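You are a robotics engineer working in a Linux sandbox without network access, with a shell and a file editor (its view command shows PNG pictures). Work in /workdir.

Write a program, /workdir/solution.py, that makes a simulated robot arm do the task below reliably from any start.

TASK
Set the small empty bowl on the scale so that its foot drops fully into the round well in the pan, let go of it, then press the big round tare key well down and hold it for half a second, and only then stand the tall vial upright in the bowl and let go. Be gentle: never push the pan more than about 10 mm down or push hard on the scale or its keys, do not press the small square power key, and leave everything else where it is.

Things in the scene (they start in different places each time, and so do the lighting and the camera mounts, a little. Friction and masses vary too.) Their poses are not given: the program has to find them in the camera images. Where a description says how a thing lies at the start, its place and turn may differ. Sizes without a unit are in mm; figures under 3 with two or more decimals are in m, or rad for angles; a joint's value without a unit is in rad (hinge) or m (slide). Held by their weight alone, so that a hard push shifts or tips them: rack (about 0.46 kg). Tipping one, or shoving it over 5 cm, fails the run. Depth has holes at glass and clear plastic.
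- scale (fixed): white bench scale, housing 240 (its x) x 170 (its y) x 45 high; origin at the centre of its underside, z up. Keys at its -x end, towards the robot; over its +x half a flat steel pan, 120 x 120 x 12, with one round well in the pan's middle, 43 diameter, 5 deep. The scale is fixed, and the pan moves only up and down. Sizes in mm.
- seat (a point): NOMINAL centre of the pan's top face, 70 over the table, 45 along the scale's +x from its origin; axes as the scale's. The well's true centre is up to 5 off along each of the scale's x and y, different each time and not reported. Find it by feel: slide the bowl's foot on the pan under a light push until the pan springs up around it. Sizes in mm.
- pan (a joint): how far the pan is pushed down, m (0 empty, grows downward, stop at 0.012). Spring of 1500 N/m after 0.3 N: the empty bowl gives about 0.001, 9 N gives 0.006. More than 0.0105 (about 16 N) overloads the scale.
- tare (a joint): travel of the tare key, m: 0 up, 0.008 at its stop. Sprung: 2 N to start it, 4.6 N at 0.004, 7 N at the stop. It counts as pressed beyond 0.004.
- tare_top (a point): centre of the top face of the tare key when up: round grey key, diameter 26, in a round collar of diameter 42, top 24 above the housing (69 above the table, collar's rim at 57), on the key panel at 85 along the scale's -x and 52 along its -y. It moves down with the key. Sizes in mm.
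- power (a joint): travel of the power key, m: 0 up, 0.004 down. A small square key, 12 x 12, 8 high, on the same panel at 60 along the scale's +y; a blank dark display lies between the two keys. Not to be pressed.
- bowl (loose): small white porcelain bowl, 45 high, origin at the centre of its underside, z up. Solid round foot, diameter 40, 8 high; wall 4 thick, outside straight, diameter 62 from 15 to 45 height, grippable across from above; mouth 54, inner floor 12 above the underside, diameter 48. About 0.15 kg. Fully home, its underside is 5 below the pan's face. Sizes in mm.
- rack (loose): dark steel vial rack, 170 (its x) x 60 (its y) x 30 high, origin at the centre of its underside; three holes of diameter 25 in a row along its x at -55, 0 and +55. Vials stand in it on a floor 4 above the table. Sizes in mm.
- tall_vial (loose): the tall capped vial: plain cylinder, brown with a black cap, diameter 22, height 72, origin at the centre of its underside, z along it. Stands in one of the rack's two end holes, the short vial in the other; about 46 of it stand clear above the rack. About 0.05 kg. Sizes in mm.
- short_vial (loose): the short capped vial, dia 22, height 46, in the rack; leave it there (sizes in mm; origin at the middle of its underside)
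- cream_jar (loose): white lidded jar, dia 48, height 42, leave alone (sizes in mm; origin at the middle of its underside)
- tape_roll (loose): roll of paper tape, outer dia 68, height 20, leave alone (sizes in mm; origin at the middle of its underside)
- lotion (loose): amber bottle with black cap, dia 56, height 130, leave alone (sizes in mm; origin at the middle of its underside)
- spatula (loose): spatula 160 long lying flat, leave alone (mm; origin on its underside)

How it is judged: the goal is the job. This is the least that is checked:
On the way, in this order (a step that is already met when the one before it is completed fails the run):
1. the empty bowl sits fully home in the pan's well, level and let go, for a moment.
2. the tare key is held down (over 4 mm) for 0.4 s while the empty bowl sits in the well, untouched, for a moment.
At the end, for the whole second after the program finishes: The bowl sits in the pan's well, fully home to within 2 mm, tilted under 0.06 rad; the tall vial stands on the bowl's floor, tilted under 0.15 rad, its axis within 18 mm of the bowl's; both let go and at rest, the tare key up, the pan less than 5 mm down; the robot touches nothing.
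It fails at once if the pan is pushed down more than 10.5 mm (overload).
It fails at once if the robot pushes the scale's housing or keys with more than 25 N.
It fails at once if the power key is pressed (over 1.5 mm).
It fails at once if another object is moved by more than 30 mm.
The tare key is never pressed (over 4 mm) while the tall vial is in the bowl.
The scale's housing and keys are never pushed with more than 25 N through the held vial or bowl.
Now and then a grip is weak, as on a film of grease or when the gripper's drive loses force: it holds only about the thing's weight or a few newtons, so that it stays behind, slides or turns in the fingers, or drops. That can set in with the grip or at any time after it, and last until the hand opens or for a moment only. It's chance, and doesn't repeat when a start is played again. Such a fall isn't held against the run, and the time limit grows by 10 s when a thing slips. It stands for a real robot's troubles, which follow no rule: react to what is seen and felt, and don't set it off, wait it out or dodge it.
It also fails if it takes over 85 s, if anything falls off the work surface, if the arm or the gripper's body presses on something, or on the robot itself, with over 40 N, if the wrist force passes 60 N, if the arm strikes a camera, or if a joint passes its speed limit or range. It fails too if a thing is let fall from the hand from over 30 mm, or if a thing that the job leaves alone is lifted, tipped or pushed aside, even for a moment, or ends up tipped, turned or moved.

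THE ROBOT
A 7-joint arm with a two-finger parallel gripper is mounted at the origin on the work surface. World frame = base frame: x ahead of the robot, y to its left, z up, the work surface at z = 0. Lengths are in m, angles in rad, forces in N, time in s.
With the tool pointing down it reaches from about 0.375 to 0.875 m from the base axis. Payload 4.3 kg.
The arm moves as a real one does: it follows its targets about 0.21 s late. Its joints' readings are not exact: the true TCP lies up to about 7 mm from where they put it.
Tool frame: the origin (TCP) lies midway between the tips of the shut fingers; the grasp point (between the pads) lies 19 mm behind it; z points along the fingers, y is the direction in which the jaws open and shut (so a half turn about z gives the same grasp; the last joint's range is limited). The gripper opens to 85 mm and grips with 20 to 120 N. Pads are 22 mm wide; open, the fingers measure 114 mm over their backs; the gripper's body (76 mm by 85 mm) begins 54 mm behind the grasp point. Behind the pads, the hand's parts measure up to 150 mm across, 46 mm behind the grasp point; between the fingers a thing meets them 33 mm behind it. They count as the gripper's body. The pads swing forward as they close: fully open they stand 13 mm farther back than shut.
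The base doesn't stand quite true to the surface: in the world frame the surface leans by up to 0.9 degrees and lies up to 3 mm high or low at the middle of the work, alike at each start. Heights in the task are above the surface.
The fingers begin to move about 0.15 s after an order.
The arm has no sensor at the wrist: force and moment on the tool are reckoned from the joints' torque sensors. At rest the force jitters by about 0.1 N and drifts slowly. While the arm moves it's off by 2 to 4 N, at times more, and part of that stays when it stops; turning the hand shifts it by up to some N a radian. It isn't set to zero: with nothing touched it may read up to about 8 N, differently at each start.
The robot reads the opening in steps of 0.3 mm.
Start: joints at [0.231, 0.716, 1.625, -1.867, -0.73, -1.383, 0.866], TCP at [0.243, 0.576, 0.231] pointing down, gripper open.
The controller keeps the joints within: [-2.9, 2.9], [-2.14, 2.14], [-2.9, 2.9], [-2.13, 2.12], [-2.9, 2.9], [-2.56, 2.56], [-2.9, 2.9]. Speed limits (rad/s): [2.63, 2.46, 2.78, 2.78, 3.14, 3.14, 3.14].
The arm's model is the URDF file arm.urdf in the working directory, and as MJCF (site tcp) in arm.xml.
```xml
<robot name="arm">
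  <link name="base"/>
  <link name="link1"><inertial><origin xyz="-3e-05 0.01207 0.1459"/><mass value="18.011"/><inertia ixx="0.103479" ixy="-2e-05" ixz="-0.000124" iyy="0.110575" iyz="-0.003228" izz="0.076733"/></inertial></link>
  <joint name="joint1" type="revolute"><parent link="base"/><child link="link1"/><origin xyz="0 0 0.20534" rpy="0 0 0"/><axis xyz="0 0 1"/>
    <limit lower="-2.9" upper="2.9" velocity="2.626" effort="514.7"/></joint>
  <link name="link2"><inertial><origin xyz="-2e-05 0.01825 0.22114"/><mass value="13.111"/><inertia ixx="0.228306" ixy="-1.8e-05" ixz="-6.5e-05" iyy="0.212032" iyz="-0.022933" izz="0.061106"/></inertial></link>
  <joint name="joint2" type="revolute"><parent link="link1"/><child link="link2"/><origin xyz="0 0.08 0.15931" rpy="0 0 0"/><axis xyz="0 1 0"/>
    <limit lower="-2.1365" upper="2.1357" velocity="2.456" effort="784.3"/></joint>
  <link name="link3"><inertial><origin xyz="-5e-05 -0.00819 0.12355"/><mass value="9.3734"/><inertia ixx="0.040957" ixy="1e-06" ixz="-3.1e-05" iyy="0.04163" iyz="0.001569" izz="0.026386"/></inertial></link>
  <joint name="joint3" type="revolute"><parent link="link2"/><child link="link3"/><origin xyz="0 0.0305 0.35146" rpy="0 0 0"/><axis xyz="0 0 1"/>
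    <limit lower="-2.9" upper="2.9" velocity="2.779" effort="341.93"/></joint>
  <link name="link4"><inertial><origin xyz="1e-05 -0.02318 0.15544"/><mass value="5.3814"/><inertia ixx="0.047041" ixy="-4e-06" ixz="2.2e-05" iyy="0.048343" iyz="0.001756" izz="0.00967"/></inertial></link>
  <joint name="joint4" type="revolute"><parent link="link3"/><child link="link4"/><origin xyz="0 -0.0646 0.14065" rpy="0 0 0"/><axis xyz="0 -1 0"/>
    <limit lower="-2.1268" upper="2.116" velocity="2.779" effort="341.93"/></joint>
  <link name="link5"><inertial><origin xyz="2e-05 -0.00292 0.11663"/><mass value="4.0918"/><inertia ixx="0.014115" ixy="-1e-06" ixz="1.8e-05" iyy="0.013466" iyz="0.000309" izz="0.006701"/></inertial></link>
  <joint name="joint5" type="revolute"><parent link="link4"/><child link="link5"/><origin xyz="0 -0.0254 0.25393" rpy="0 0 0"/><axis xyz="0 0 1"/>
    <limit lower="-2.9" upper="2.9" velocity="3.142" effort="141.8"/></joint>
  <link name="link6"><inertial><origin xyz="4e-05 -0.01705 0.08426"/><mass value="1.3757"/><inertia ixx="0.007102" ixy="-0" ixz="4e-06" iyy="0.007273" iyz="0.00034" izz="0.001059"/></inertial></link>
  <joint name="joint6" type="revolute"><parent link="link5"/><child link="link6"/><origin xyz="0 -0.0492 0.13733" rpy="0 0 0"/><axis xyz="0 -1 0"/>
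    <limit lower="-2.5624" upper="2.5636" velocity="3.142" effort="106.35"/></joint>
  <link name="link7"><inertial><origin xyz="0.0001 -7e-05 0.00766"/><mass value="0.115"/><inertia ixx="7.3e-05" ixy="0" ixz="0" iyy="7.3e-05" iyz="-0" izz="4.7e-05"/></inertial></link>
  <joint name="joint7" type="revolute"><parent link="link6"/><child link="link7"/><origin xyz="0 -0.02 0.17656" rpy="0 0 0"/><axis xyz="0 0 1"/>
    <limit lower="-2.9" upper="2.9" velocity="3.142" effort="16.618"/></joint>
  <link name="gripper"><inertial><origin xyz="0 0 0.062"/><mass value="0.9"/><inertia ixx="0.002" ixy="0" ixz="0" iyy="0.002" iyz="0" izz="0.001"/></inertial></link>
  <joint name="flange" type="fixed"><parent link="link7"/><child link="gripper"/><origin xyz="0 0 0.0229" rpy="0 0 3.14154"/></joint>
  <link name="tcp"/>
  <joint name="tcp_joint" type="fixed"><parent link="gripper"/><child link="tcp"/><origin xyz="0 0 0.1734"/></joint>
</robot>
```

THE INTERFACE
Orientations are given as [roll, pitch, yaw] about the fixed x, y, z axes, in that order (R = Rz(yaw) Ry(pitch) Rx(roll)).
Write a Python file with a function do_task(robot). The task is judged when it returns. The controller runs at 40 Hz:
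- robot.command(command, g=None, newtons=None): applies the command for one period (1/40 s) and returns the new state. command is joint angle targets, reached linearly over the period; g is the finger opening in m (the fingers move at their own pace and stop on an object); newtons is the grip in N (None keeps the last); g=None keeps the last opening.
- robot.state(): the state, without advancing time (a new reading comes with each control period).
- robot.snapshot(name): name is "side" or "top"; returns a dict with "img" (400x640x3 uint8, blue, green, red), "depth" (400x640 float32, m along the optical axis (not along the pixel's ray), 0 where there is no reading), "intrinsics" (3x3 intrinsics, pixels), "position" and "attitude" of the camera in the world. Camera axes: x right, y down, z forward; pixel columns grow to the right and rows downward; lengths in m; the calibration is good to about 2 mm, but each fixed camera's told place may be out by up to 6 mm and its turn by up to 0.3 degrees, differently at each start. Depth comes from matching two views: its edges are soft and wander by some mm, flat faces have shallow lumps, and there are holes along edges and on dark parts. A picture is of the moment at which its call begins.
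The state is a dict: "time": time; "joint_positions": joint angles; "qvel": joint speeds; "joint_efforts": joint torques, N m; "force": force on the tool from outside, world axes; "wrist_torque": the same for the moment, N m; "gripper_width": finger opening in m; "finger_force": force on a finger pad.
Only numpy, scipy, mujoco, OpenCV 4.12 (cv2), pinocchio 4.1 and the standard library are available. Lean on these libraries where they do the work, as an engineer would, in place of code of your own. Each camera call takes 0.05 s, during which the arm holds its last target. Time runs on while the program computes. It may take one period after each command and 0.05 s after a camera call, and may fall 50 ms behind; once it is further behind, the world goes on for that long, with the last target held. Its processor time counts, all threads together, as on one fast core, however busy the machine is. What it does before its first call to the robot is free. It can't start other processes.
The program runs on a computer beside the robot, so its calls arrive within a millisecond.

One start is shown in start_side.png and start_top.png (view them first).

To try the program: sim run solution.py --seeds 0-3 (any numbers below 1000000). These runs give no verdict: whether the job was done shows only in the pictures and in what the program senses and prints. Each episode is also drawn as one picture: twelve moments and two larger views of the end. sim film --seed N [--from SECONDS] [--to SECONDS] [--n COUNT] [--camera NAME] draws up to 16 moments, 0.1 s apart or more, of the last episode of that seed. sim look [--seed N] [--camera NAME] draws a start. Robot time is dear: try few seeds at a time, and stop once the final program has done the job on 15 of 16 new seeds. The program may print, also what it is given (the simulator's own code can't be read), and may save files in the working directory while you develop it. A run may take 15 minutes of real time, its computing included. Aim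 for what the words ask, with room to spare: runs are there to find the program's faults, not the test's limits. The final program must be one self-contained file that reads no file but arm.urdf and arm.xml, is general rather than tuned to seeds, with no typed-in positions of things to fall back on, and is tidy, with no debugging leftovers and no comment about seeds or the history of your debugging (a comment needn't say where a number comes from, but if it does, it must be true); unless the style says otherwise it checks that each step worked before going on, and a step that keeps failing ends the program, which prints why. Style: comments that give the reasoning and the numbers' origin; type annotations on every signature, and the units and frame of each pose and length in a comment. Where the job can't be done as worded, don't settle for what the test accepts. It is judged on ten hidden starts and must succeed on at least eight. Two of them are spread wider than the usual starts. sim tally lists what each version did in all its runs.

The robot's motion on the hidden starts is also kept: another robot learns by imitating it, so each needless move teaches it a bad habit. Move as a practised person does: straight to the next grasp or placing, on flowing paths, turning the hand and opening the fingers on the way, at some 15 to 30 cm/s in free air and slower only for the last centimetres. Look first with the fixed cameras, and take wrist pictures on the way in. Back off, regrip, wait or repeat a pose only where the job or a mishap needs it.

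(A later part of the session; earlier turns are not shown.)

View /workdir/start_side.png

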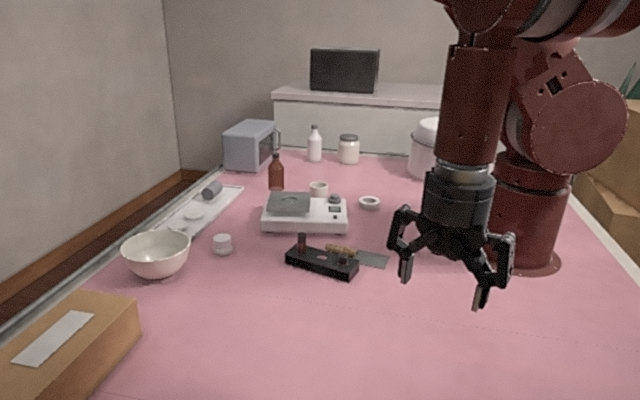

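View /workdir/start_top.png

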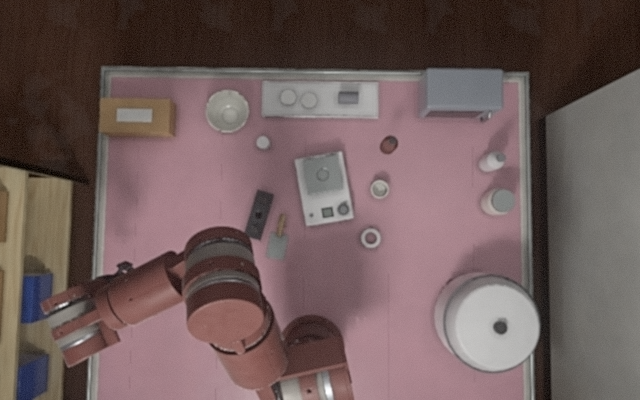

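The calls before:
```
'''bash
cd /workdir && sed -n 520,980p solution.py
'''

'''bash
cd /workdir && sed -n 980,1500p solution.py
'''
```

```text

    world.observe(heights, 0.001)


def find_scale(world: World, top: View, side: View) -> None:
    """The scale is the raised block of its size; it also ties the two cameras together."""
    points = world.cloud(top)
    raised = in_reach(points) & (points[..., 2] > 0.025) & (points[..., 2] < 0.1) & (top.tableness < 0.55)
    mask = cv2.morphologyEx(raised.astype(np.uint8), cv2.MORPH_CLOSE, np.ones((3, 3)))
    # A disc of 25 pixels, some 85 mm, wipes out the small things, even those touching it.
    mask = cv2.morphologyEx(mask, cv2.MORPH_OPEN, cv2.getStructuringElement(cv2.MORPH_ELLIPSE, (25, 25)))
    count, labels = cv2.connectedComponents(mask)
    blocks = []
    for label in range(1, count):
        block = points[(labels == label) & raised]
        centre, size, degrees = cv2.minAreaRect(block[:, :2].astype(np.float32))
        yaw = np.radians(degrees + (0 if size[0] > size[1] else 90))
        if ((block[:, :2] - centre) @ [np.cos(yaw), np.sin(yaw)]) @ (block[:, 2] - block[:, 2].mean()) < 0:
            yaw += np.pi  # the pan makes the +x half the higher one
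        blocks.append((abs(max(size) - 0.24) + abs(min(size) - 0.17), *centre, yaw))
    if not blocks or min(blocks)[0] > 0.08:
        raise Failure("the scale is not in the top picture")
    world.put("scale", standing(*min(blocks)[1:]))
    panel = [Part(DISPLAY, dark_edge), Part(COLLAR, dark_edge)]
    if not world.align(top, "scale", [Part(HOUSING, table_edge), *panel], 5):
        raise Failure("the block taken for the scale does not have its outline")
    world.align(top, "well", [Part(WELL_SHADE, dark_line)], 3)
    # The two cameras may disagree by some 30 mm, which is 13 pixels of the side picture.
    if not world.align(side, "scale", panel, 13):
        raise Failure("the scale's key panel is not in the side picture")
    world.align(side, "well", [Part(PAN, any_edge)], 2)


class Survey:
    """A pair of views, sorted into bare table, pale things and dark things."""

    def __init__(self, world: World, top: View, side: View) -> None:
        self.world, self.top, self.side = world, top, side
        self.views = (top, side)
        self.clouds = [world.cloud(view) for view in self.views]
        # The arm, with the pixels around it whose depth it smears.
        self.high = [cv2.dilate(((cloud[..., 2] > 0.2) & (view.depth > 0)).astype(np.uint8), np.ones((15, 15))) > 0
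                     for view, cloud in zip(self.views, self.clouds)]
        self.bare = [(abs(view.tableness - 1.07) < 0.52) & ((cloud[..., 2] < 0.018) | (view.depth == 0))
                     for view, cloud in zip(self.views, self.clouds)]
        # White walls pick up much of the table's colour, so pale allows for that.
        self.pale = [(view.tableness < 0.9) & (view.grey > 0.45 * view.level) & ~bare
                     for view, bare in zip(self.views, self.bare)]
        self.dark = [(view.grey < 0.7 * view.level) & ~bare for view, bare in zip(self.views, self.bare)]

    def off_scale(self, points: Array) -> Array:
        """Which points are within reach and over 15 mm from the scale."""
        rotation, origin = self.world.pose("scale", self.world.x)
        return (abs((points[:, :2] - origin[:2]) @ rotation[:2, :2]) > [0.135, 0.1]).any(1) & in_reach(points)

    def low_points(self, masks: Sequence[Array]) -> Array:
        """Points of this class at the height of the bowl or rack, off the scale."""
        points = np.vstack([cloud[mask & (abs(cloud[..., 2] - 0.034) < 0.016)]
                            for cloud, mask in zip(self.clouds, masks)])
        return points[self.off_scale(points)]

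    def scores(self, places: Array, solid: Array, around: Array, masks: Sequence[Array]) -> Array:
        """For each place (x, y), up to 0.9, how well the solid points show the class at
        their depth and the points around show bare table.  Hidden points do not count."""
        points = np.c_[places, np.zeros(len(places))][:, None] + np.vstack([solid, around])
        n, total, weights = len(solid), 0.0, 0.3
        for view, bare_mask, mask in zip(self.views, self.bare, masks):
            pixels, expected = self.world.project(view, (np.eye(3), 0 * UP), points)
            depth, bare = pick(view.depth, pixels), pick(bare_mask, pixels)
            visible = (depth == 0) | (depth > expected - 0.08)
            match = pick(mask, pixels) & ((abs(depth - expected) < 0.06) | (depth == 0))
            inside = (np.where(bare, -2.0, match) * visible)[:, :n].sum(1) / (visible[:, :n].sum(1) + 1)
            outside = (bare & visible)[:, n:].sum(1) / (visible[:, n:].sum(1) + 1)
            total += visible.mean(1) * inside * (0.2 + 0.8 * outside)
            weights += visible.mean(1)
        return total / weights

    def find_bowl(self) -> bool:
        """Find the bowl standing on the table.  The jar is too narrow to fill the pattern,
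        the tape too low and open in the middle, the large things have no table around."""
        spread = np.arange(-4, 5) * 0.006
        seeds = cells(self.low_points(self.pale), 0.02)
        places = cells((seeds[:, None] + lattice(spread, spread, [0.0])[:, :2]).reshape(-1, 2), 0.006)
        tops = self.obstacles()
        tall = KDTree(np.vstack([tops[tops[:, 2] > 0.065, :2], [0.0, 0.0]]))
        places = places[self.off_scale(places) & (tall.query(places, distance_upper_bound=0.03)[0] > 0.03)]
        solid = np.vstack([ring(0.026, 0.041, 12), ring(0.024, 0.02, 6), ring(0.008, 0.014, 6)])
        scores = self.scores(places, solid, ring(0.046, 0.02, 12), self.pale)
        while len(places) and scores.max() > 0.3:
            best = places[scores.argmax()]
            kept = self.world.x.copy(), self.world.cov.copy()
            self.world.put("bowl", standing(*best))
            from_top = self.world.align(self.top, "bowl", [Part(BOWL, table_edge)], 4, need=0.45)
            from_side = self.world.align(self.side, "bowl", [RIM], 4, need=0.45)
            if max(from_top, from_side) > 0.6:
                return True
            self.world.x, self.world.cov = kept
            scores[np.linalg.norm(places - best, axis=1) < 0.04] = 0
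        return False

    def find_rack(self) -> bool:
        """Find the rack, and the tall vial in it."""
        world = self.world
        places = cells(self.low_points(self.dark), 0.008)
        if not len(places):
            return False
        solid = lattice(np.linspace(-0.075, 0.075, 6), [-0.018, 0.018], [0.028])
        around = np.vstack([lattice([-0.06, 0, 0.06], [-0.048, 0.048], [0.015]),
                            lattice([-0.102, 0.102], [-0.015, 0.015], [0.015])])
        yaws = np.radians(np.arange(-90, 90, 5))
        scores = np.array([self.scores(places, solid @ turn([0, 0, -yaw]), around @ turn([0, 0, -yaw]), self.dark)
                           for yaw in yaws])
        i, j = np.unravel_index(scores.argmax(), scores.shape)
        world.put("rack", standing(*places[j], yaws[i]))
        from_top = world.align(self.top, "rack", [Part(RACK, table_edge)], 6, need=0.45)
        from_side = world.align(self.side, "rack", [Part(RACK, dark_edge, above=0.003)], 5, need=0.45)
        if not (from_top or from_side):
            return False

        # The caps stand 76 and 50 mm high: compare the highest points over the end holes.
        rotation, origin = world.pose("rack", world.x)
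        points = np.vstack([cloud[(abs(cloud[..., 2] - 0.055) < 0.04) & ~bare]
                            for cloud, bare in zip(self.clouds, self.bare)])
        local = (points - origin) @ rotation
        tops = [np.sort(local[np.hypot(local[:, 0] - x, local[:, 1]) < 0.018, 2])[-8:].sum() for x in RACK_HOLES]
        for hole in np.array(RACK_HOLES)[np.argsort(tops)[::-1]]:
            def in_hole(x: Array, hole: float = hole) -> Pose:
                r, p = world.pose("rack", x)
                return r, p + r @ [hole, 0.0, RACK_FLOOR]

            world.put("vial", in_hole, [0.0007, 0.0007, 1e-4, 0.003, 0.003, 1e-4])
            if world.align(self.side, "vial", [CAP], 2, need=0.6):
                return True
        world.put("vial", lambda x: in_hole(x, RACK_HOLES[np.argmax(tops)]), [0.001, 0.001] + [1e-4] * 4)
        return True

    def support(self, place: Array) -> float:
        """Height of what is under a place: the pan, the housing or the table."""
        for name, half, height in (("well", [0.06, 0.06], SEAT[2]), ("scale", [0.12, 0.085], 0.045)):
            rotation, origin = self.world.pose(name, self.world.x)
            if (abs((place[:2] - origin[:2]) @ rotation[:2, :2]) < half).all():
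                return height
        return 0.0

    def find_bowl_on_scale(self) -> bool:
        """Find the bowl standing on the pan or the housing, where white does not set it off."""
        world = self.world
        rotation, origin = world.pose("scale", world.x)
        points = self.clouds[0][self.pale[0] & (abs(self.clouds[0][..., 2] - 0.09) < 0.04)]
        local = (points - origin) @ rotation
        by_pan = (abs(local[:, :2] - SEAT[:2] - world.x[world.at["well"]][:2]) < 0.068).all(1)
        by_key = np.linalg.norm(local[:, :2] - KEY_TOP[:2], axis=1) < 0.022
        on_scale = (abs(local[:, :2]) < [0.15, 0.115]).all(1)
        points = points[on_scale & (local[:, 2] > np.where(by_pan | by_key, 0.085, 0.062))]
        if len(points) < 40:  # the bowl covers some 250 pixels
            return False
        centre = np.median(points, axis=0)
        world.put("bowl", standing(*centre[:2], z=self.support(centre)), [0.01, 0.01, 0.004, 0.01, 0.01, 1e-4])
        from_top = world.align(self.top, "bowl", [Part(BOWL, any_edge)], 4, need=0.4)
        return world.align(self.side, "bowl", [Part(BOWL, any_edge)], 5, need=0.45) + from_top > 0

    def resting_poses(self, seeds: Sequence[Array]) -> tuple[Array, Array]:
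        """Undersides and axes of the ways a vial can rest: in the bowl, or near one of the seeds."""
        floor = self.world.where("bowl") + BOWL_FLOOR * UP
        spread = np.arange(-6, 7) * 0.002
        square = lattice(spread, spread, [0.0])
        bases, axes = [floor + square], [np.tile(UP, (len(square), 1))]
        for tilt in np.radians([28, 35, 42, 48, 54]):
            # Leaning on the rim, which is 27 mm out and 33 mm up; at some 50 degrees its heel meets the far wall.
            out = ring(1.0, 0.0, 48)
            heel = 0.027 - 0.033 * np.tan(tilt) - 0.011 * np.cos(tilt)
            for beside in (-0.004, 0.0, 0.004):
                bases.append(floor + heel * out + beside * np.cross(UP, out) + 0.011 * np.sin(tilt) * UP)
                axes.append(np.sin(tilt) * out + np.cos(tilt) * UP)
        for seed in seeds:
            if np.linalg.norm(seed[:2] - floor[:2]) < 0.03:
                continue
            places = np.r_[seed[:2], self.support(seed)] + 1.25 * square
            bases.append(places)
            axes.append(np.tile(UP, (len(places), 1)))
            for axis in ring(1.0, 0.0, 60):
                bases.append(places + 0.011 * UP - 0.026 * axis)  # the seed is the middle of the brown part
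                axes.append(np.tile(axis, (len(places), 1)))
        return np.vstack(bases), np.vstack(axes)

    def find_loose_vial(self, first: Survey) -> bool:
        """Find the tall vial, standing, lying or leaning in the bowl, by its brown body and black cap.

        What was brown or black in the first survey already (spatula, rack, keys) is passed over.
        """
        world, seeds, planes = self.world, [], []
        for i, view in enumerate(self.views):
            brown, black = view.vial_colours()
            for plane, old in zip((brown, black), first.views[i].vial_colours()):
                # The lotion is brown too, but clear, so it has no depth.
                old = cv2.dilate(old * ~first.high[i] * (abs(first.clouds[i][..., 2] - self.clouds[i][..., 2]) < 0.015), None)
                plane *= (1 - old) * ~self.high[i]
            brown *= view.depth > 0
            planes.append([cv2.GaussianBlur(plane, (0, 0), 1.3) for plane in (brown, black)])
            _, labels, stats, _ = cv2.connectedComponentsWithStats(((brown > 0.5) & in_reach(self.clouds[i])).astype(np.uint8))
            areas = stats[1:, cv2.CC_STAT_AREA]
            seeds += [np.median(self.clouds[i][labels == 1 + k], axis=0) for k in np.argsort(-areas)[:2] if areas[k] >= 12]
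        bases, axes = self.resting_poses(seeds)
        # Stations along the axis (m): one short of the vial, five on its body, two on its cap, one past it.
        stations = np.array([-0.006, 0.004, 0.014, 0.025, 0.036, 0.046, 0.059, 0.067, 0.080])
        wanted = np.array([[-1, 1, 1, 1, 1, 1, -0.5, -0.5, -0.5], [0, 0, 0, 0, 0, 0, 1.5, 1.5, -0.5]]) / 8
        points = bases[:, None] + axes[:, None] * stations[:, None]
        scores = np.zeros(len(points))
        for view, (brown, black) in zip(self.views, planes):
            pixels, depths = world.project(view, (np.eye(3), 0 * UP), points)
            seen = pick(view.depth, pixels)
            there = (seen == 0) | (abs(seen - depths) < 0.04)
            score = (pick(brown, pixels) * there) @ wanted[0] + (pick(black, pixels) * there) @ wanted[1]
            if view is self.top:  # of a standing vial it sees just the cap
                score = np.where(axes[:, 2] > 0.99, 0.5 * pick(black, pixels[:, 7]), score)
            scores += score
        best = scores.argmax()
        print("vial score", scores[best], len(seeds))
        if scores[best] < 0.4:
            return False
        world.put("vial", lambda _: (swing(UP, axes[best]), bases[best]), [0.002, 0.002, 0.0005, 0.01, 0.01, 0.05])
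        return True

    def obstacles(self) -> Array:
        """Points on everything that stands on the table, without the arm."""
        cloud = self.clouds[0]
        return cloud[(self.top.depth > 0) & ~self.high[0] & ~self.bare[0] & (cloud[..., 2] > 0.008) & (cloud[..., 0] > 0.2)]


# ---------------------------------------------------------------------------------------------
# Moving

CRUISE = 0.3  # m/s
ACCELERATION = 0.9  # m/s^2, along the path and in bends
GENTLE_ACCELERATION = 0.22  # m/s^2: the joints lag unlike, so the TCP strays some 4 mm per m/s^2
FEEL_SPEED = 0.012  # m/s: with the arm's lag of 0.21 s the target leads by 2.5 mm
CLEARANCE = 0.018  # m over whatever is passed
HAND_RADIUS = 0.06  # m, open fingers over their backs
JOINT_RANGE = np.array([2.9, 2.14, 2.9, 2.12, 2.9, 2.56, 2.9]) - 0.02
JOINT_SPEED = 1.6  # rad/s, two thirds of the slowest joint's limit


def hand_down(yaw: float) -> Array:
    """The tool pointing down, its jaws opening along the bearing yaw."""
    return turn([0, 0, yaw]) @ np.array([[0.0, 1, 0], [1, 0, 0], [0, 0, -1]])


def swivel(pose: Pose) -> float:
    """Joint 3 for working at a TCP pose: the elbow up, and leaning over when the wrist
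    (0.37 m behind the TCP) is near the base, because that unbends joint 4."""
    wrist = pose[1] - 0.37 * pose[0][:, 2]
    return float(np.interp(np.hypot(*wrist[:2]), [0.38, 0.52], [-0.7, -0.15]))


def crowding(pose: Pose, opening: float, obstacles: Array) -> int:
    """How many obstacle points come within some 7 mm of the hand in this pose."""
    near = obstacles[np.linalg.norm(obstacles[:, :2] - pose[1][:2], axis=1) < 0.25]
    columns = np.vstack([near * [1, 1, share] for share in (1.0, 0.75, 0.5)])  # things reach down to the table
    local = (columns - pose[1]) @ pose[0]
    beside, along, back = abs(local[:, 0]), abs(local[:, 1]), -local[:, 2]
    tips = (beside < 0.018) & (abs(along - opening / 2 - 0.007) < 0.015) & (back > 0.002) & (back < 0.05)
    links = (beside < 0.024) & (along < opening / 4 + 0.061) & (back > 0.05) & (back < 0.12)
    body = (np.hypot(beside, along) < 0.055) & (back > 0.068)
    return int((tips | links | body).sum())


def ease(share: Array | float) -> Array:
    """Smooth step from 0 to 1."""
    share = np.clip(share, 0.0, 1.0)
    return share * share * (3 - 2 * share)


def lay_path(start: Array, goal: Array, rise: float, fall: float, hang: float, obstacles: Array,
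             elbows: tuple[float, float]) -> tuple[Array, Array]:
    """Points from start to goal, and at each the share (0 to 1) of the turning that is done.

    Straight up by rise, over in the lowest arc that keeps whatever hangs below the TCP
    clear of the obstacles, straight down by fall.
    """
    u = np.linspace(0, 1, 81)
    across = ease(u) if rise > 0 else u + u * u - u**3  # with no rise, set off sideways at once
    track = start[:2] + np.outer(across, goal[:2] - start[:2])
    radius = np.linalg.norm(track, axis=1)
    bulge = 4 * across * (1 - across)
    turned = ease(u / 0.75)
    # Bow away from the base where joint 4 would come near its stop; that radius depends on joint 3.
    least = np.interp(elbows[0] + turned * (elbows[1] - elbows[0]), [-0.7, -0.15, 0.8, 1.6], [0.37, 0.45, 0.54, 0.585])
    lack = least - radius - max(0.0, least[0] - radius[0], least[-1] - radius[-1])
    track *= (1 + bulge * max(0.0, (lack / (bulge + 1e-3)).max()) / radius)[:, None]

    obstacles = obstacles[((obstacles[:, :2] > track.min(0) - 0.1) & (obstacles[:, :2] < track.max(0) + 0.1)).all(1)]
    # Only a tall bottle's cap shows in the depth, so tall things get its body's radius added.
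    berth = HAND_RADIUS + 0.03 * (obstacles[:, 2] > 0.118)
    near = np.linalg.norm(track[::4, None] - obstacles[:, :2], axis=2) < berth
    floor = np.interp(u, u[::4], (near * obstacles[:, 2]).max(1, initial=0.0)) + CLEARANCE + hang
    span = np.linalg.norm(goal[:2] - start[:2])
    if span < 0.01:
        floor[:] = 0.0
    first = max(start[2] + rise, floor[0] - 0.008) if rise > 0 else start[2]
    last = max(goal[2] + fall, floor[-1] - 0.008)
    for arch in np.arange(0.0, 0.3, 0.005) + min(0.05, 0.28 * span):
        second = first + arch if rise > 0 else first + (last + arch - first) / 3
        height = (1 - u)**3 * first + 3 * u * (1 - u)**2 * second + 3 * u * u * (1 - u) * (last + arch) + u**3 * last
        if (height >= floor - 0.009)[4:-4].all():
            break
    middle = np.c_[track, height]
    up, down = np.linspace(start, middle[0], 40)[:-1], np.linspace(middle[-1], goal, 60)[1:]
    points, turned = np.vstack([up, middle, down]), np.r_[np.zeros(len(up)), turned, np.ones(len(down))]
    distinct = np.r_[True, np.linalg.norm(np.diff(points, axis=0), axis=1) > 1e-6]
    return points[distinct], turned[distinct]


def time_path(points: Array, joint_travel: Array, gentle: float, end_speed: float) -> Array:
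    """The time (s) at each point, within the limits of speed and acceleration.

    joint_travel is that of the busiest joint on each stretch, rad; over the first gentle metres
    the hand gathers speed slowly.
    """
    stretches = np.diff(points, axis=0)
    lengths = np.linalg.norm(stretches, axis=1)
    bends = np.linalg.norm(np.diff(stretches / lengths[:, None], axis=0), axis=1) * 2 / (lengths[1:] + lengths[:-1])
    left = np.r_[np.cumsum(lengths[::-1])[::-1], 0.0]
    speeds = np.minimum(CRUISE, np.sqrt(ACCELERATION / np.r_[1.0, bends + 1e-6, 1.0]))
    speeds[1:] = np.minimum(speeds[1:], JOINT_SPEED * lengths / (joint_travel + 1e-9))
    speeds = np.minimum(speeds, max(end_speed, 0.02) + 3.5 * left)  # ease in over the last centimetres
    speeds[0], speeds[-1] = 0.0, end_speed
    for i in range(len(lengths)):
        acceleration = GENTLE_ACCELERATION if left[0] - left[i] < gentle else ACCELERATION
        speeds[i + 1] = min(speeds[i + 1], np.sqrt(speeds[i] ** 2 + 2 * acceleration * lengths[i]))
    for i in reversed(range(len(lengths))):
        speeds[i] = min(speeds[i], np.sqrt(speeds[i + 1] ** 2 + 2 * ACCELERATION * lengths[i]))
    return np.r_[0.0, np.cumsum(2 * lengths / (speeds[1:] + speeds[:-1]))]


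class Route(NamedTuple):
    """A timed path that the joints can follow."""

    goal: PoseOf
    points: Array
    turned: Array  # at each point, the share of the hand's and the elbow's turning that is done
    times: Array  # s
    elbow: float  # joint 3 at the end


class Touch(NamedTuple):
    """What was felt of a spring."""

    height: float  # of the TCP at first touch, m
    free_force: Array  # the reading with nothing touched, base frame, N


class Arm:
    """Moves the true TCP, as well as the filter knows it."""

    def __init__(self, robot: Any, world: World) -> None:
        self.robot, self.world = robot, world
        self.state = robot.state()
        self.q = np.array(self.state["joint_positions"], float)
        # The estimate that the arm steers by.  It follows the filter's only in free air,
        # and gradually, so that a new picture never jerks the hand.
        self.x = world.x.copy()
        self.target = world.tool(self.q, self.x)
        self.opening: float | None = None
        self.grip: float | None = None
        self.heights: list[float] = []  # of the TCP, each period
        self.forces: list[Array] = []

    def actual(self) -> Array:
        """Where the TCP is now."""
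        return self.world.tool(self.state["joint_positions"], self.x)[1]

    def force(self) -> Array:
        """The force on the tool over the last three periods (base frame)."""
        return np.mean(self.forces[-3:], axis=0)

    def solve(self, q: Array, pose: Pose, elbow: float, rounds: int) -> Array:
        """Joints near q that reach the pose with joint 3 at elbow (damped Newton steps)."""
        q, free = q.copy(), [0, 1, 3, 4, 5, 6]
        q[2] = elbow
        to_base = self.world.surface(self.x)[0]
        for _ in range(rounds):
            rotation, position = self.world.tool(q, self.x)
            jacobian = self.world.kinematics.jacobian()[:, free]
            error = np.r_[to_base @ (pose[1] - position), to_base @ turn_vector(pose[0] @ rotation.T)]
            q[free] += jacobian.T @ np.linalg.solve(jacobian @ jacobian.T + 1e-5 * np.eye(6), error)
        return q

    def step(self, pose: Pose | None = None, elbow: float | None = None, periods: int = 1) -> None:
        """One control period towards the pose, or holding the last one.  periods is the
        number of periods' worth of motion that the step may make up for."""
        if pose is not None:
            q = self.solve(self.q, pose, self.q[2] if elbow is None else elbow, 2)
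            if (abs(q) > JOINT_RANGE).any():
                raise Failure(f"a joint would pass its range on the way to {pose[1].round(3)}")
            self.q += (q - self.q) / max(1.0, abs(q - self.q).max() / (1.25 * JOINT_SPEED * PERIOD * periods))
            self.target = pose
        self.state = self.robot.command(self.q, self.opening, self.grip)
        self.heights.append(self.actual()[2])
        self.forces.append(np.array(self.state["force"]))

    def go(self, position: Array) -> None:
        """One period towards a near position, without turning."""
        self.step((self.target[0], position))

    def hold(self, seconds: float) -> None:
        """Keep the target."""
        for _ in range(round(seconds / PERIOD)):
            self.step()

    def arrive(self, tolerance: float) -> None:
        """Wait out the arm's lag until the TCP is within the tolerance (m) of its target."""
        for _ in range(24):
            if np.linalg.norm(self.actual() - self.target[1]) < tolerance:
                return
            self.step()

    def plan(self, goal: PoseOf, elbow: float, obstacles: Array, rise: float, fall: float, hang: float,
             gentle: float, end_speed: float) -> Route | None:
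        """The route from the present target to the goal, if the joints can follow it."""
        start, end = self.target, goal(self.x)
        points, turned = lay_path(start[1], end[1], rise, fall, hang, obstacles, (self.q[2], elbow))
        rotation = turn_vector(end[0] @ start[0].T)
        checked = np.unique(np.r_[0:len(points):3, len(points) - 1])
        joints = [self.q]
        for i in checked[1:]:
            pose = turn(turned[i] * rotation) @ start[0], points[i]
            joints.append(self.solve(joints[-1], pose, self.q[2] + turned[i] * (elbow - self.q[2]), 1))
            # A jump means that the arm is passing a singular posture, or cannot reach.
            if (abs(joints[-1]) > JOINT_RANGE - 0.02).any() or abs(joints[-1] - joints[-2]).max() > 0.45:
                return None
        travel = np.repeat(abs(np.diff(joints, axis=0)).max(1) / np.diff(checked), np.diff(checked))
        return Route(goal, points, turned, time_path(points, travel, gentle, end_speed), elbow)

    def travel(self, goals: Iterable[PoseOf], obstacles: Array, *, rise: float, fall: float, hang: float = 0.0,
               gentle: float = 0.0, end_speed: float = 0.0, opening: float | None = None,
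               look: Callable[[], None] | None = None, watch: Callable[[], bool] | None = None) -> None:
        """One flowing move to the first goal that can be reached, following it as the estimate improves.

        The hand turns and takes the opening while it crosses over.  look is called a few times
        on the way in; watch is called every period, and asks for a further look by returning True.
        A force from below on the last stretch ends the move.
        """
        world = self.world
        self.x = world.x.copy()
        self.target = start = world.tool(self.q, self.x)
        routes = (self.plan(goal, swivel(goal(self.x)) + lean, obstacles, rise, fall, hang, gentle, end_speed)
                  for goal in goals for lean in (0.0, -0.5, 0.5))
        route = next((route for route in routes if route), None)
        if route is None:
            raise Failure("the arm cannot reach the next place")
        times, first_elbow = route.times, self.q[2]
        risen = times[np.argmax(route.turned > 0)]
        due = [t for t in times[-1] - np.array([2.6, 1.7, 1.1, 0.6, 0.25]) if t > risen + 0.25] if look else []
        # The joint offsets explain most, not all, of how the arm's error changes from place to place.
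        world.loosen("tool", np.full(3, 0.0015 * np.linalg.norm(route.points[-1] - start[1]) ** 0.5))

        now, periods = 0.0, 1
        while now < times[-1]:
            now += periods * PERIOD
            looking = bool(due) and now >= due[0]
            # A picture holds the target for two periods: lead by one before and catch up after.
```

```text
            # A picture holds the target for two periods: lead by one before and catch up after.
            t = now + looking * PERIOD
            self.x += 0.25 * (world.x - self.x)
            rotation, position = route.goal(self.x)
            share = np.interp(t, times, route.turned)
            point = np.array([np.interp(t, times, axis) for axis in route.points.T]) + position - route.points[-1]
            if opening is not None and t >= risen:
                self.opening = opening
            self.step((turn(share * turn_vector(rotation @ start[0].T)) @ start[0], point),
                      first_elbow + share * (route.elbow - first_elbow), periods + looking)
            periods = 1
            if watch and watch() and not (due and due[0] < now + 0.3):
                due.insert(0, now + 0.25)
            # Motion alone moves the reading by up to some 3 N.
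            if np.linalg.norm(point[:2] - position[:2]) < 1e-4 < fall and now > risen + 0.5 \
                    and self.forces[-1][2] - np.median(self.forces[-16:-2], axis=0)[2] > 4.5:
                self.go(self.actual())
                return
            if looking:
                due.pop(0)
                look()
                periods = 3

    def press(self, spring: tuple[float, float], depth: float, lowest: float,
              watch: Callable[[], None] | None = None) -> Touch | None:
        """Go on down until a spring (N to start it, N/m) is pushed in by depth (m).

        Returns None if nothing is met above the TCP height lowest.  The force's zero wanders,
        so zero and touch are fitted together to the last 12 mm of the way down.
        """
        first, touch = max(0, len(self.heights) - 14), None
        for _ in range(round((max(0.0, self.target[1][2] - lowest) / FEEL_SPEED + 1.0) / PERIOD)):
            heights, forces = np.array(self.heights[first:]), np.array(self.forces[first:])
            recent = heights < heights[-1] + 0.012
            recent[-10:] = True
            heights, forces = heights[recent], forces[recent]
            candidates = heights[-1] + np.arange(0.0001, 0.008, 0.0001)
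            pushed = candidates[:, None] - heights
            misfits = (forces[:, 2] - (pushed > 0) * (spring[0] + spring[1] * pushed)).var(1)
            best = misfits.argmin()
            free = np.median(forces[pushed[best] <= 0] if (pushed[best] <= 0).sum() > 2 else forces[:3], axis=0)
            push = forces[-1, 2] - free[2]
            # It takes more to believe in a touch than to go on believing in it.
            touched = push > 1.0 if touch else push > 1.7 and misfits[best] < 0.7 * forces[:, 2].var()
            touch = Touch(candidates[best], free) if touched else None
            if push > 9:  # more than any spring here should give: back off
                self.go(self.actual() + 0.002 * UP)
                return Touch(candidates[best], free)
            bottom = max(lowest, touch.height - depth) if touch else lowest
            self.go(np.r_[self.target[1][:2], max(bottom, self.target[1][2] - FEEL_SPEED * PERIOD)])
            if watch:
                watch()
            if heights[-1] < bottom + 0.0006:
                break
        return touch


# ---------------------------------------------------------------------------------------------
# The job

PAN_SPRING = 0.3, 1500.0  # N to start it, N/m
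KEY_SPRING = 2.0, 625.0  # 2 N to start it, 7 N at 8 mm
PAN_SAG = 0.0008  # m under the bowl's 1.5 N
SEATING_PUSH = 0.003  # m of pan travel, 4.8 N
SEARCH_PUSH = 5.5  # N while sliding, a third of the overload
HOME = -WELL_DEPTH / 2  # m over the pan's face: a bowl whose underside is lower is in the well
KEY_TRAVEL = 0.0064  # m: well past the 4 mm that count, short of the hard stop at 8 mm
TRIES = 4


class Grasp(NamedTuple):
    """How a thing is taken."""

    diameter: float  # m
    height: float  # of the TCP over the standing thing's underside, m
    opening: float  # on the way in, m
    fall: float  # straight way in, m
    rise: float  # straight way out, m


# The pads cover the bowl's straight wall.  The vial is taken by its top 29 mm, which leaves the
# fingertips 17 mm over the rack and 10 mm over the bowl's rim, and drawn out of its 26 mm hole.
GRASPS = {"bowl": Grasp(0.062, 0.010, 0.085, 0.045, 0.012), "vial": Grasp(0.022, 0.043, 0.046, 0.04, 0.036)}
# N.  The pads swing forward as they squeeze and so press the thing down: firm up only once it is lifted.
CLOSING_GRIP, CARRYING_GRIP, WEAK_GRIP = 20.0, 32.0, 9.0
BEARING_CHANGES = (0.0, 0.25, -0.25, 0.5, -0.5, 0.8, -0.8, 1.1, -1.1, 1.4)  # rad, the preferred first


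class WeakGrip(Mishap):
    """The grip gave way before the thing had really left its place."""


def spiral(sight: Array) -> Array:
    """Offsets (m), one a period, for sliding the foot over the pan.

    The turns are less than the well's 3 mm of play apart, and drawn out along the side
    camera's line of sight, where the estimate is least sure.
    """
    along = sight * [1, 1, 0] / np.linalg.norm(sight[:2])
    angle = np.linspace(0, 8 * np.pi, 800)[:, None]
    points = angle / (2 * np.pi) * (0.0026 * np.cos(angle) * along + 0.0019 * np.sin(angle) * np.cross(UP, along))
    length = np.r_[0, np.cumsum(np.linalg.norm(np.diff(points, axis=0), axis=1))]
    stations = np.arange(0, length[-1], 0.009 * PERIOD)
    return np.transpose([np.interp(stations, length, axis) for axis in points.T])


class Job:
    """The three steps, each checked before the next."""

    def __init__(self, robot: Any) -> None:
        self.robot = robot
        self.world = world = World(Kinematics())
        world.reading = robot.state()
        side, top = View("side", robot.snapshot("side")), View("top", robot.snapshot("top"))
        for view in (top, side):
            fit_surface(world, view)
        self.table_colours = {"top": top.table_colour, "side": side.table_colour}
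        self.viewpoint = side.position
        find_scale(world, top, side)
        self.first_survey = survey = Survey(world, top, side)
        if not survey.find_bowl():
            raise Failure("the bowl is not in the pictures")
        if not survey.find_rack():
            raise Failure("the rack is not in the pictures")
        world.align_hand(side)
        # What stays put: all that the top camera sees, and the rack, which the arm may hide.
        points = survey.obstacles()
        for name, radius in (("bowl", 0.04), ("vial", 0.02)):
            points = points[np.linalg.norm(points[:, :2] - world.where(name)[:2], axis=1) > radius]
        rotation, origin = world.pose("rack", world.x)
        rack = lattice(np.linspace(-0.08, 0.08, 17), [-0.025, 0.0, 0.025], [0.03])
        self.scenery = np.vstack([points, rack @ rotation.T + origin])
        self.arm = Arm(robot, world)
        self.picked_from: Pose = np.eye(3), 0 * UP  # the pose of the thing last taken
        self.lift_off = 0.0  # the TCP's height when the fingers closed on it
        self.lifted = False  # whether it has left its place
        self.was_weak = False  # whether the grip on it has given way since
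        self.slid = 0.0  # how far it has been seen to slide down in them, m

    def obstacles(self, but: str | None = None) -> Array:
        """Points on top of everything, but for the held thing and the one named."""
        points = [self.scenery]
        for name, corners in (("bowl", BOWL), ("vial", VIAL)):
            if name not in (self.world.held, but):
                rotation, origin = self.world.pose(name, self.world.x)
                points.append(corners @ rotation.T + origin)
        return np.vstack(points)

    # Looking.

    def view(self, name: str = "side") -> View:
        """A new picture, with the filter told where the joints were at that moment."""
        self.world.reading = self.robot.state()
        return View(name, self.robot.snapshot(name), self.table_colours[name])

    def vial_depths(self, view: View, stations: Array) -> Array:
        """At stations along the vial's axis (m), how far the nearest dark point across its width
        lies behind where its wall should be (m).  Depth shows the vial against any background."""
        world = self.world
        pixels, depths = world.project(view, world.pose("vial", world.x), np.outer(stations, UP))
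        pixels = pixels[:, None] + lattice([-2, -1, 0, 1, 2], [0], [0])[:, :2]
        seen = pick(view.depth, pixels) * (1 + world.x[world.at[view.name]][6])
        dark = (seen > 0) & (pick(view.grey, pixels) < 0.75 * view.level)
        return np.where(dark, seen, np.inf).min(1) - (depths - 0.011)

    def slide_seen(self, view: View) -> float:
        """How far (m) the held thing hangs lower than the estimate has it."""
        world = self.world
        if world.held == "vial":
            # Seen from above, the near edge of its underside lies some 5 mm past the axis's end.
            stations = np.arange(0.02, -0.036, -0.002)
            there = np.logical_and.accumulate(abs(self.vial_depths(view, stations)) < 0.03)
            return -stations[there][-1] - 0.005 if there.any() else 0.0
        kept, before = (world.x.copy(), world.cov.copy()), world.where("bowl")[2]
        world.attempt(view, "bowl", [0.001, 0.0, 0.01, 0.0, 0.0, 0.0], [Part(BOWL, any_edge)], 9, 0.6)
        slide = before - world.where("bowl")[2]
        world.x, world.cov = kept
        return slide

    def look_at_hand(self) -> None:
        """Refine the arm's error, and see whether the held thing has slid down in the fingers."""
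        world, view = self.world, self.view()
        world.align_hand(view)
        if world.held is None:
            return
        rotation, origin = world.pose(world.held, world.x)
        # Close over the pan, the bowl or the pan would be taken for the thing's lower end.
        if world.held == "vial" and np.linalg.norm(origin - world.where("bowl") - 0.02 * UP) < 0.06:
            return
        slide = self.slide_seen(view)
        if slide > 0.004 and rotation[2, 2] > 0.95:  # a shorter slide is taken up by feeling
            print(f"the {world.held} has slid {slide * 1000:.0f} mm in the fingers")
            self.slid += slide
            world.x[world.at[world.held]][:3] -= slide * world.own(world.held, world.x)[0][:, 2]

    def is_home(self, felt: float) -> bool:
        """Whether the held bowl's foot is down in the well, given the height (m) over the pan's face
        at which it was felt to touch.  Feel is good to about 1 mm and sight to 1.5 mm, but only
        sight knows of a slip."""
        world, view = self.world, self.view()
        kept, level = (world.x.copy(), world.cov.copy()), felt
        if (world.attempt(view, "well", [0.0, 0.0, 0.003], [Part(PAN, any_edge)], 2.5, 0.3)
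                and world.attempt(view, "bowl", [0.001, 0.0, 0.005, 0.0, 0.0, 0.0], [Part(BOWL, any_edge)], 4, 0.45)):
            seen = world.where("bowl")[2] - world.where("well")[2]
            print("seen", seen * 1000)
            level += (0.8 if self.was_weak or self.slid else 0.4) * (seen - felt)
        world.x, world.cov = kept
        print("felt", felt * 1000)
        return level < HOME

    def bowl_is_home(self) -> bool:
        """Whether the estimate has the bowl in the well."""
        offset = self.world.where("bowl") - self.world.where("well")
        return offset[2] < HOME and np.linalg.norm(offset[:2]) < 0.005

    def vial_is_standing(self) -> bool:
        """Whether the estimate has the vial upright on the bowl's floor.  It cannot lean a little:
        past 0.3 rad it topples to the wall, at some 0.6 rad."""
        rotation, position = self.world.pose("vial", self.world.x)
        cap = position + 0.06 * rotation[:, 2] - self.world.where("bowl")
        return rotation[2, 2] > np.cos(0.3) and np.linalg.norm(cap[:2]) < 0.016 and abs(cap[2] - 0.072) < 0.006

    def find_again(self, name: str) -> None:
        """After a mishap, open the fingers and find out where the thing is."""
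        world, arm = self.world, self.arm
        world.reading = arm.state
        was_held = world.held == name
        world.let_go()
        arm.opening = GRASPS[name].opening
        arm.go(np.r_[arm.target[1][:2], max(arm.target[1][2], arm.actual()[2])])  # no further down
        rotation, position = arm.target
        if was_held and np.linalg.norm(arm.actual()[:2] - self.picked_from[1][:2]) < 0.03:
            # Most likely it stayed behind, which the side camera can tell from here.
            arm.hold(0.3)
            world.put(name, lambda _: self.picked_from, [0.002, 0.002, 0.0005, 0.005, 0.005, 1e-4])
            part = RIM if name == "bowl" else CAP
            if self.picked_from[0][2, 2] > 0.99 and world.align(self.view(), name, [part], 2.5, need=0.6):
                return
        # The arm hides what is under it: swing it aside, first away from the side camera if there is room.
        bearing = np.arctan2(position[1], position[0])
        for change in (-0.75, 0.75) if bearing > -0.25 else (0.75, -0.75):
            heading = np.clip(bearing + change, -1.1, 1.1)
            aside = np.array([0.56 * np.cos(heading), 0.56 * np.sin(heading), 0.21])
            jaws = np.arctan2(rotation[1, 1], rotation[0, 1])
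            arm.travel([lambda _, yaw=yaw: (hand_down(yaw), aside) for yaw in (jaws, 0.0, 0.8, -0.8, np.pi)],
                       self.obstacles(but=name), rise=0.04 if arm.target[1][2] < 0.2 else 0.0, fall=0.0)
            if self.seen_at_rest(name):
                return
        raise Failure(f"the {name} is not to be seen at rest in a pose that it could be taken in")

    def seen_at_rest(self, name: str) -> bool:
        """Look with both cameras until the thing is seen twice in the same place, so is not rolling."""
        world, last, misses = self.world, None, 0
        for _ in range(12):
            self.arm.hold(0.2)
            survey = Survey(world, self.view("top"), self.view())
            if not (survey.find_loose_vial(self.first_survey) if name == "vial"
                    else survey.find_bowl_on_scale() or survey.find_bowl()):
                misses += 1
                if misses == 2:
                    return False
                continue
            rotation, origin = world.pose(name, world.x)
            middle = origin + 0.03 * rotation[:, 2]
            if last is not None and np.linalg.norm(middle - last) < 0.005:
                return True
            last = middle
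        return False

    # Handling.

    def grasps(self, name: str) -> list[PoseOf]:
        """Poses of the hand for taking the thing, the best first."""
        world, grasp = self.world, GRASPS[name]
        rotation, position = world.pose(name, world.x)
        axis, options = rotation[:, 2], []  # each option: cost, the hand's rotation, TCP from a point of the axis
        tilt = np.arccos(min(1.0, axis[2]))
        if tilt < 0.25:
            # With the jaws square to the side camera's line of sight, it measures best along them,
            # the one direction in which an error would shove the thing.
            station, sight = grasp.height, position - self.viewpoint
            for change in BEARING_CHANGES:
                options.append((8 * abs(change), hand_down(np.arctan2(sight[0], -sight[1]) + change), 0 * UP))
        else:
            # A fallen vial, taken near its cap.  The hand leans towards the cap by part of the tilt, so as
            # to lean less when it stands the vial up.  The pads' lowest corner stays 3.5 mm over what it lies on.
            station, jaws = 0.055 + 0.007 * axis[2], np.cross(UP, axis) / np.sin(tilt)
            for lean in (0.55, 0.3, 0.0):
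                hand = turn(lean * jaws) @ hand_down(np.arctan2(jaws[1], jaws[0]))
                reach = (0.0075 - 0.011 * np.sin(lean)) / np.cos(lean) + 0.007 * axis[2]
                options.append((8 * (0.55 - lean), hand, reach * hand[:, 2]))
        obstacles, ranked = self.obstacles(but=name), []
        for cost, hand, offset in options:
            cost += crowding((hand, position + station * axis + offset), grasp.opening, obstacles)
            for twin in (hand, hand * [-1, -1, 1]):  # a half turn gives the same grasp
                ranked.append((cost + 4 * np.linalg.norm(turn_vector(twin @ self.arm.target[0].T)), twin, offset))

        if tilt > 0.25 and min(cost for cost, _, _ in ranked) > 60:
            raise Failure("there is no room for the fingers beside the fallen vial")

        def goal(hand: Array, offset: Array) -> PoseOf:
            return lambda x: (hand, world.pose(name, x)[1] + station * world.pose(name, x)[0][:, 2] + offset)

        return [goal(hand, offset) for _, hand, offset in sorted(ranked, key=lambda option: option[0])]

    def placings(self, height: float) -> list[PoseOf]:
        """Poses of the hand that hold the thing upright at a height (m) over the well's mouth, the best first."""
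        world, now = self.world, self.arm.target[0]
        name, obstacles = world.held, self.obstacles()
        upright = swing(now @ world.own(name, world.x)[0][:, 2], UP) @ now

        def goal(hand: Array) -> PoseOf:
            return lambda x: (hand, world.pose("well", x)[1] + height * UP - hand @ world.own(name, x)[1])

        def cost(goal: PoseOf) -> float:
            pose = goal(world.x)
            return crowding(pose, GRASPS[name].diameter, obstacles) + 30 * np.linalg.norm(turn_vector(pose[0] @ now.T))

        return sorted((goal(turn([0, 0, yaw]) @ upright) for yaw in np.arange(12) * np.pi / 6), key=cost)

    def close_on(self, name: str) -> None:
        """Close the fingers and check by their opening and force that they have the thing."""
        world, arm, grasp = self.world, self.arm, GRASPS[name]
        arm.opening, arm.grip = 0.0, CLOSING_GRIP
        for _ in range(40):
            arm.step()
            width = arm.state["gripper_width"]
            squeezing = width < grasp.diameter + 0.004 and arm.state["finger_force"] > WEAK_GRIP
            if squeezing or width < grasp.diameter - 0.005:
                break
        if abs(width - grasp.diameter) > 0.004:
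            raise Mishap(f"the fingers closed to {width * 1000:.0f} mm on the {name}")
        world.reading = arm.state
        rotation, position = world.pose(name, world.x)
        self.picked_from, self.lift_off = (rotation, position.copy()), arm.actual()[2]
        self.lifted, self.was_weak, self.slid = False, False, 0.0
        world.grasp(name)

    def mind_grip(self) -> None:
        """The fingers close further as soon as the thing leaves them."""
        name = self.world.held
        if self.arm.state["gripper_width"] < GRASPS[name].diameter - 0.005:
            raise Mishap(f"the {name} slipped out of the fingers")

    def mind_carry(self) -> bool:
        """As mind_grip.  A weak grip is best renewed while the thing is still at its place;
        later it calls for a look (True), as the thing may be sliding."""
        self.mind_grip()
        arm = self.arm
        self.lifted |= arm.actual()[2] > self.lift_off + 0.008
        if self.lifted:
            arm.grip = CARRYING_GRIP
        weak = arm.state["finger_force"] < WEAK_GRIP
        if weak and not self.lifted:
            raise WeakGrip(f"the grip on the {self.world.held} is weak")
        self.was_weak |= weak
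        return weak

    def fetch(self, name: str, height: float, fall: float) -> None:
        """Take the thing and bring it, still sinking slowly, to a height (m) over the well's mouth."""
        world, arm, grasp = self.world, self.arm, GRASPS[name]
        rise = 0.0 if arm.target[1][2] > 0.2 else 0.012
        arm.travel(self.grasps(name), self.obstacles(), rise=rise, fall=grasp.fall, opening=grasp.opening,
                   look=self.look_at_hand)
        grasp_pose = arm.target
        for _ in range(TRIES):
            arm.arrive(0.003)  # the fingers start late enough for the rest
            self.close_on(name)
            hang = max(grasp.height, np.linalg.norm(world.own(name, world.x)[1]))
            try:
                arm.travel(self.placings(height), self.obstacles(), rise=grasp.rise, fall=fall, hang=hang,
                           gentle=grasp.rise - 0.008, end_speed=FEEL_SPEED, look=self.look_at_hand,
                           watch=self.mind_carry)
                return
            except WeakGrip as trouble:
                print(f"{trouble}: taking it again")
                arm.opening = grasp.diameter + 0.016
                arm.go(arm.actual())
                for position in np.linspace(arm.target[1], grasp_pose[1], 14):
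                    arm.go(position)
                world.reading = arm.state
                world.let_go()
                world.put(name, lambda _: self.picked_from, [0.001, 0.001, 0.0005, 0.005, 0.005, 1e-4])
        raise Failure(f"the grip on the {name} stays weak")

    def release(self, touch: Touch) -> None:
        """Ease the pan up to about where the thing's weight will keep it, and open the fingers."""
        world, arm, grasp = self.world, self.arm, GRASPS[self.world.held]
        arm.opening = grasp.opening
        arm.go(np.r_[arm.target[1][:2], touch.height - 0.001])
        for _ in range(30):
            arm.step()
            if arm.state["gripper_width"] > grasp.diameter + 0.003:
                world.reading = arm.state
                world.let_go()
                return
        raise Failure("the fingers do not open")

    # The steps.

    def feel_for_well(self, touch: Touch) -> Touch:
        """Slide the foot over the pan under a light push until the pan springs up around it."""
        arm = self.arm
        centre, sink = arm.target[1].copy(), 0.0
        for offset in spiral(centre - self.viewpoint):
            arm.go(centre + offset - sink * UP)
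            self.mind_grip()
            force = arm.forces[-1] - touch.free_force
            # The push wanders by newtons as the joints reverse, but only the well takes it away at a stroke.
            dropped = np.median(arm.forces[-6:-2], axis=0)[2] - arm.forces[-1][2] > 2.3
            # Friction gives under 4 N: more is the well's wall.
            against_wall = np.linalg.norm(force[:2]) > 7
            if dropped or against_wall:
                arm.go(np.r_[arm.actual()[:2] + against_wall * 0.001 * force[:2] / np.linalg.norm(force[:2]),
                             arm.target[1][2]])
                arm.hold(0.4)
                return arm.press(PAN_SPRING, 0.002, touch.height - WELL_DEPTH - 0.004, self.mind_grip) or touch
            sink = np.clip(sink + 0.03 * (SEARCH_PUSH - force[2]) / PAN_SPRING[1], -0.002, 0.002)
        raise Mishap("the bowl's foot did not find the well")

    def seat_bowl(self) -> None:
        """Take the bowl, put its foot into the well and let go."""
        world, arm = self.world, self.arm
        self.fetch("bowl", 0.003, 0.012)
        on_pan = self.height_for(0.0)
        touch = arm.press(PAN_SPRING, SEATING_PUSH, on_pan - self.slid - WELL_DEPTH - 0.006, self.mind_grip)
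        if touch is None:
            raise Mishap("the pan was not felt under the bowl")
        if not self.is_home(touch.height - on_pan):
            touch = self.feel_for_well(touch)
        self.release(touch)
        world.x[world.at["well"]][2] = -PAN_SAG
        world.put("bowl", lambda x: (np.eye(3), world.pose("well", x)[1] - WELL_DEPTH * UP), [0.0007, 0.0007] + [1e-4] * 4)

    def height_for(self, height: float) -> float:
        """The TCP's height that has the held thing's underside this high (m) over the well's mouth."""
        world, arm = self.world, self.arm
        return world.pose("well", arm.x)[1][2] + height - (arm.target[0] @ world.own(world.held, arm.x)[1])[2]

    def check_seat(self) -> None:
        """On the way to the key: look at the hand, and at the bowl now that it stands free."""
        world, view = self.world, self.view()
        world.align_hand(view)
        kept = world.x.copy(), world.cov.copy()
        world.attempt(view, "bowl", [0.002, 0.0, 0.005, 0.0, 0.0, 0.0], [RIM], 4, 0.45)
        level = world.where("bowl")[2] - world.where("well")[2]
        world.x, world.cov = kept
        print("level", level * 1000)
        if level > HOME:
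            raise Mishap("the bowl is not fully in the well")

    def press_tare(self) -> None:
        """Press the key with the shut fingers and hold it."""
        world, arm = self.world, self.arm
        jaws = np.arctan2(arm.target[0][1, 1], arm.target[0][0, 1])

        def over_key(x: Array, yaw: float) -> Pose:
            rotation, origin = world.pose("scale", x)
            return hand_down(yaw), origin + rotation @ KEY_TOP + 0.005 * UP

        for _ in range(TRIES):
            arm.travel([lambda x, yaw=jaws + change: over_key(x, yaw) for change in BEARING_CHANGES], self.obstacles(),
                       rise=0.035, fall=0.012, end_speed=FEEL_SPEED, opening=0.0, look=self.check_seat)
            top = over_key(arm.x, 0.0)[1][2] - 0.005
            # The lowest height keeps the fingertips off the collar, which is 12 mm under the key's top.
            touch = arm.press(KEY_SPRING, KEY_TRAVEL, top - 0.010)
            arm.hold(0.1)
            print("key", touch and (touch.height - top) * 1000, touch and (touch.height - arm.actual()[2]) * 1000, touch and arm.force() - touch.free_force)
            if touch and touch.height - arm.actual()[2] > 0.005 and arm.force()[2] - touch.free_force[2] > 3.5:
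                # The key's known height now tells how high the hand really is.
                world.reading, travel = arm.state, touch.height - arm.actual()[2]
                world.observe(lambda x: world.hand(x)[1][2:] + travel - KEY_TOP[2], 0.0005)
                arm.hold(0.35)  # with the lag in leaving, over half a second at full depth
                return
            print("the tare key was not felt to go down: pressing again")
        raise Failure("the tare key does not go down")

    def stand_vial(self) -> None:
        """Take the vial, stand it in the middle of the bowl, let go and lift the hand clear."""
        world, arm = self.world, self.arm
        floor = BOWL_FLOOR - WELL_DEPTH
        self.fetch("vial", floor + 0.004, 0.038)
        on_floor = self.height_for(floor)
        touch = arm.press(PAN_SPRING, 0.0015, on_floor - self.slid - 0.007, self.mind_grip)
        print("vial", touch and (touch.height - on_floor) * 1000, self.slid)
        if touch is None:
            raise Mishap("the bowl's floor was not felt under the vial")
        self.release(touch)
        world.put("vial", standing(*world.where("vial")[:2], z=world.where("well")[2] + floor), [0.002, 0.002] + [1e-4] * 4)
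        rotation, position = arm.target
        arm.travel([lambda _: (rotation, position + 0.06 * UP)], self.obstacles(), rise=0.03, fall=0.0)
        arm.arrive(0.003)
        # Toppled against the wall, its cap would be 25 mm or more away.
        behind = self.vial_depths(self.view(), np.linspace(0.05, 0.068, 7))
        print("stand", np.median(behind) * 1000)
        if not abs(np.median(behind)) < 0.016:
            raise Mishap("the vial is not seen to stand in the bowl")

    def run(self) -> None:
        """The bowl and the key go together: the key counts only with the bowl home."""
        seated = False
        for _ in range(TRIES):
            try:
                if not seated:
                    self.seat_bowl()
                self.press_tare()
                break
            except Mishap as trouble:
                print(f"{trouble}: looking for it")
                self.find_again("bowl")
                seated = self.bowl_is_home()
        else:
            raise Failure("the bowl could not be seated")
        for _ in range(TRIES):
            try:
                self.stand_vial()
                return
            except Mishap as trouble:
                print(f"{trouble}: looking for it")
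                self.find_again("vial")
                if self.vial_is_standing():
```

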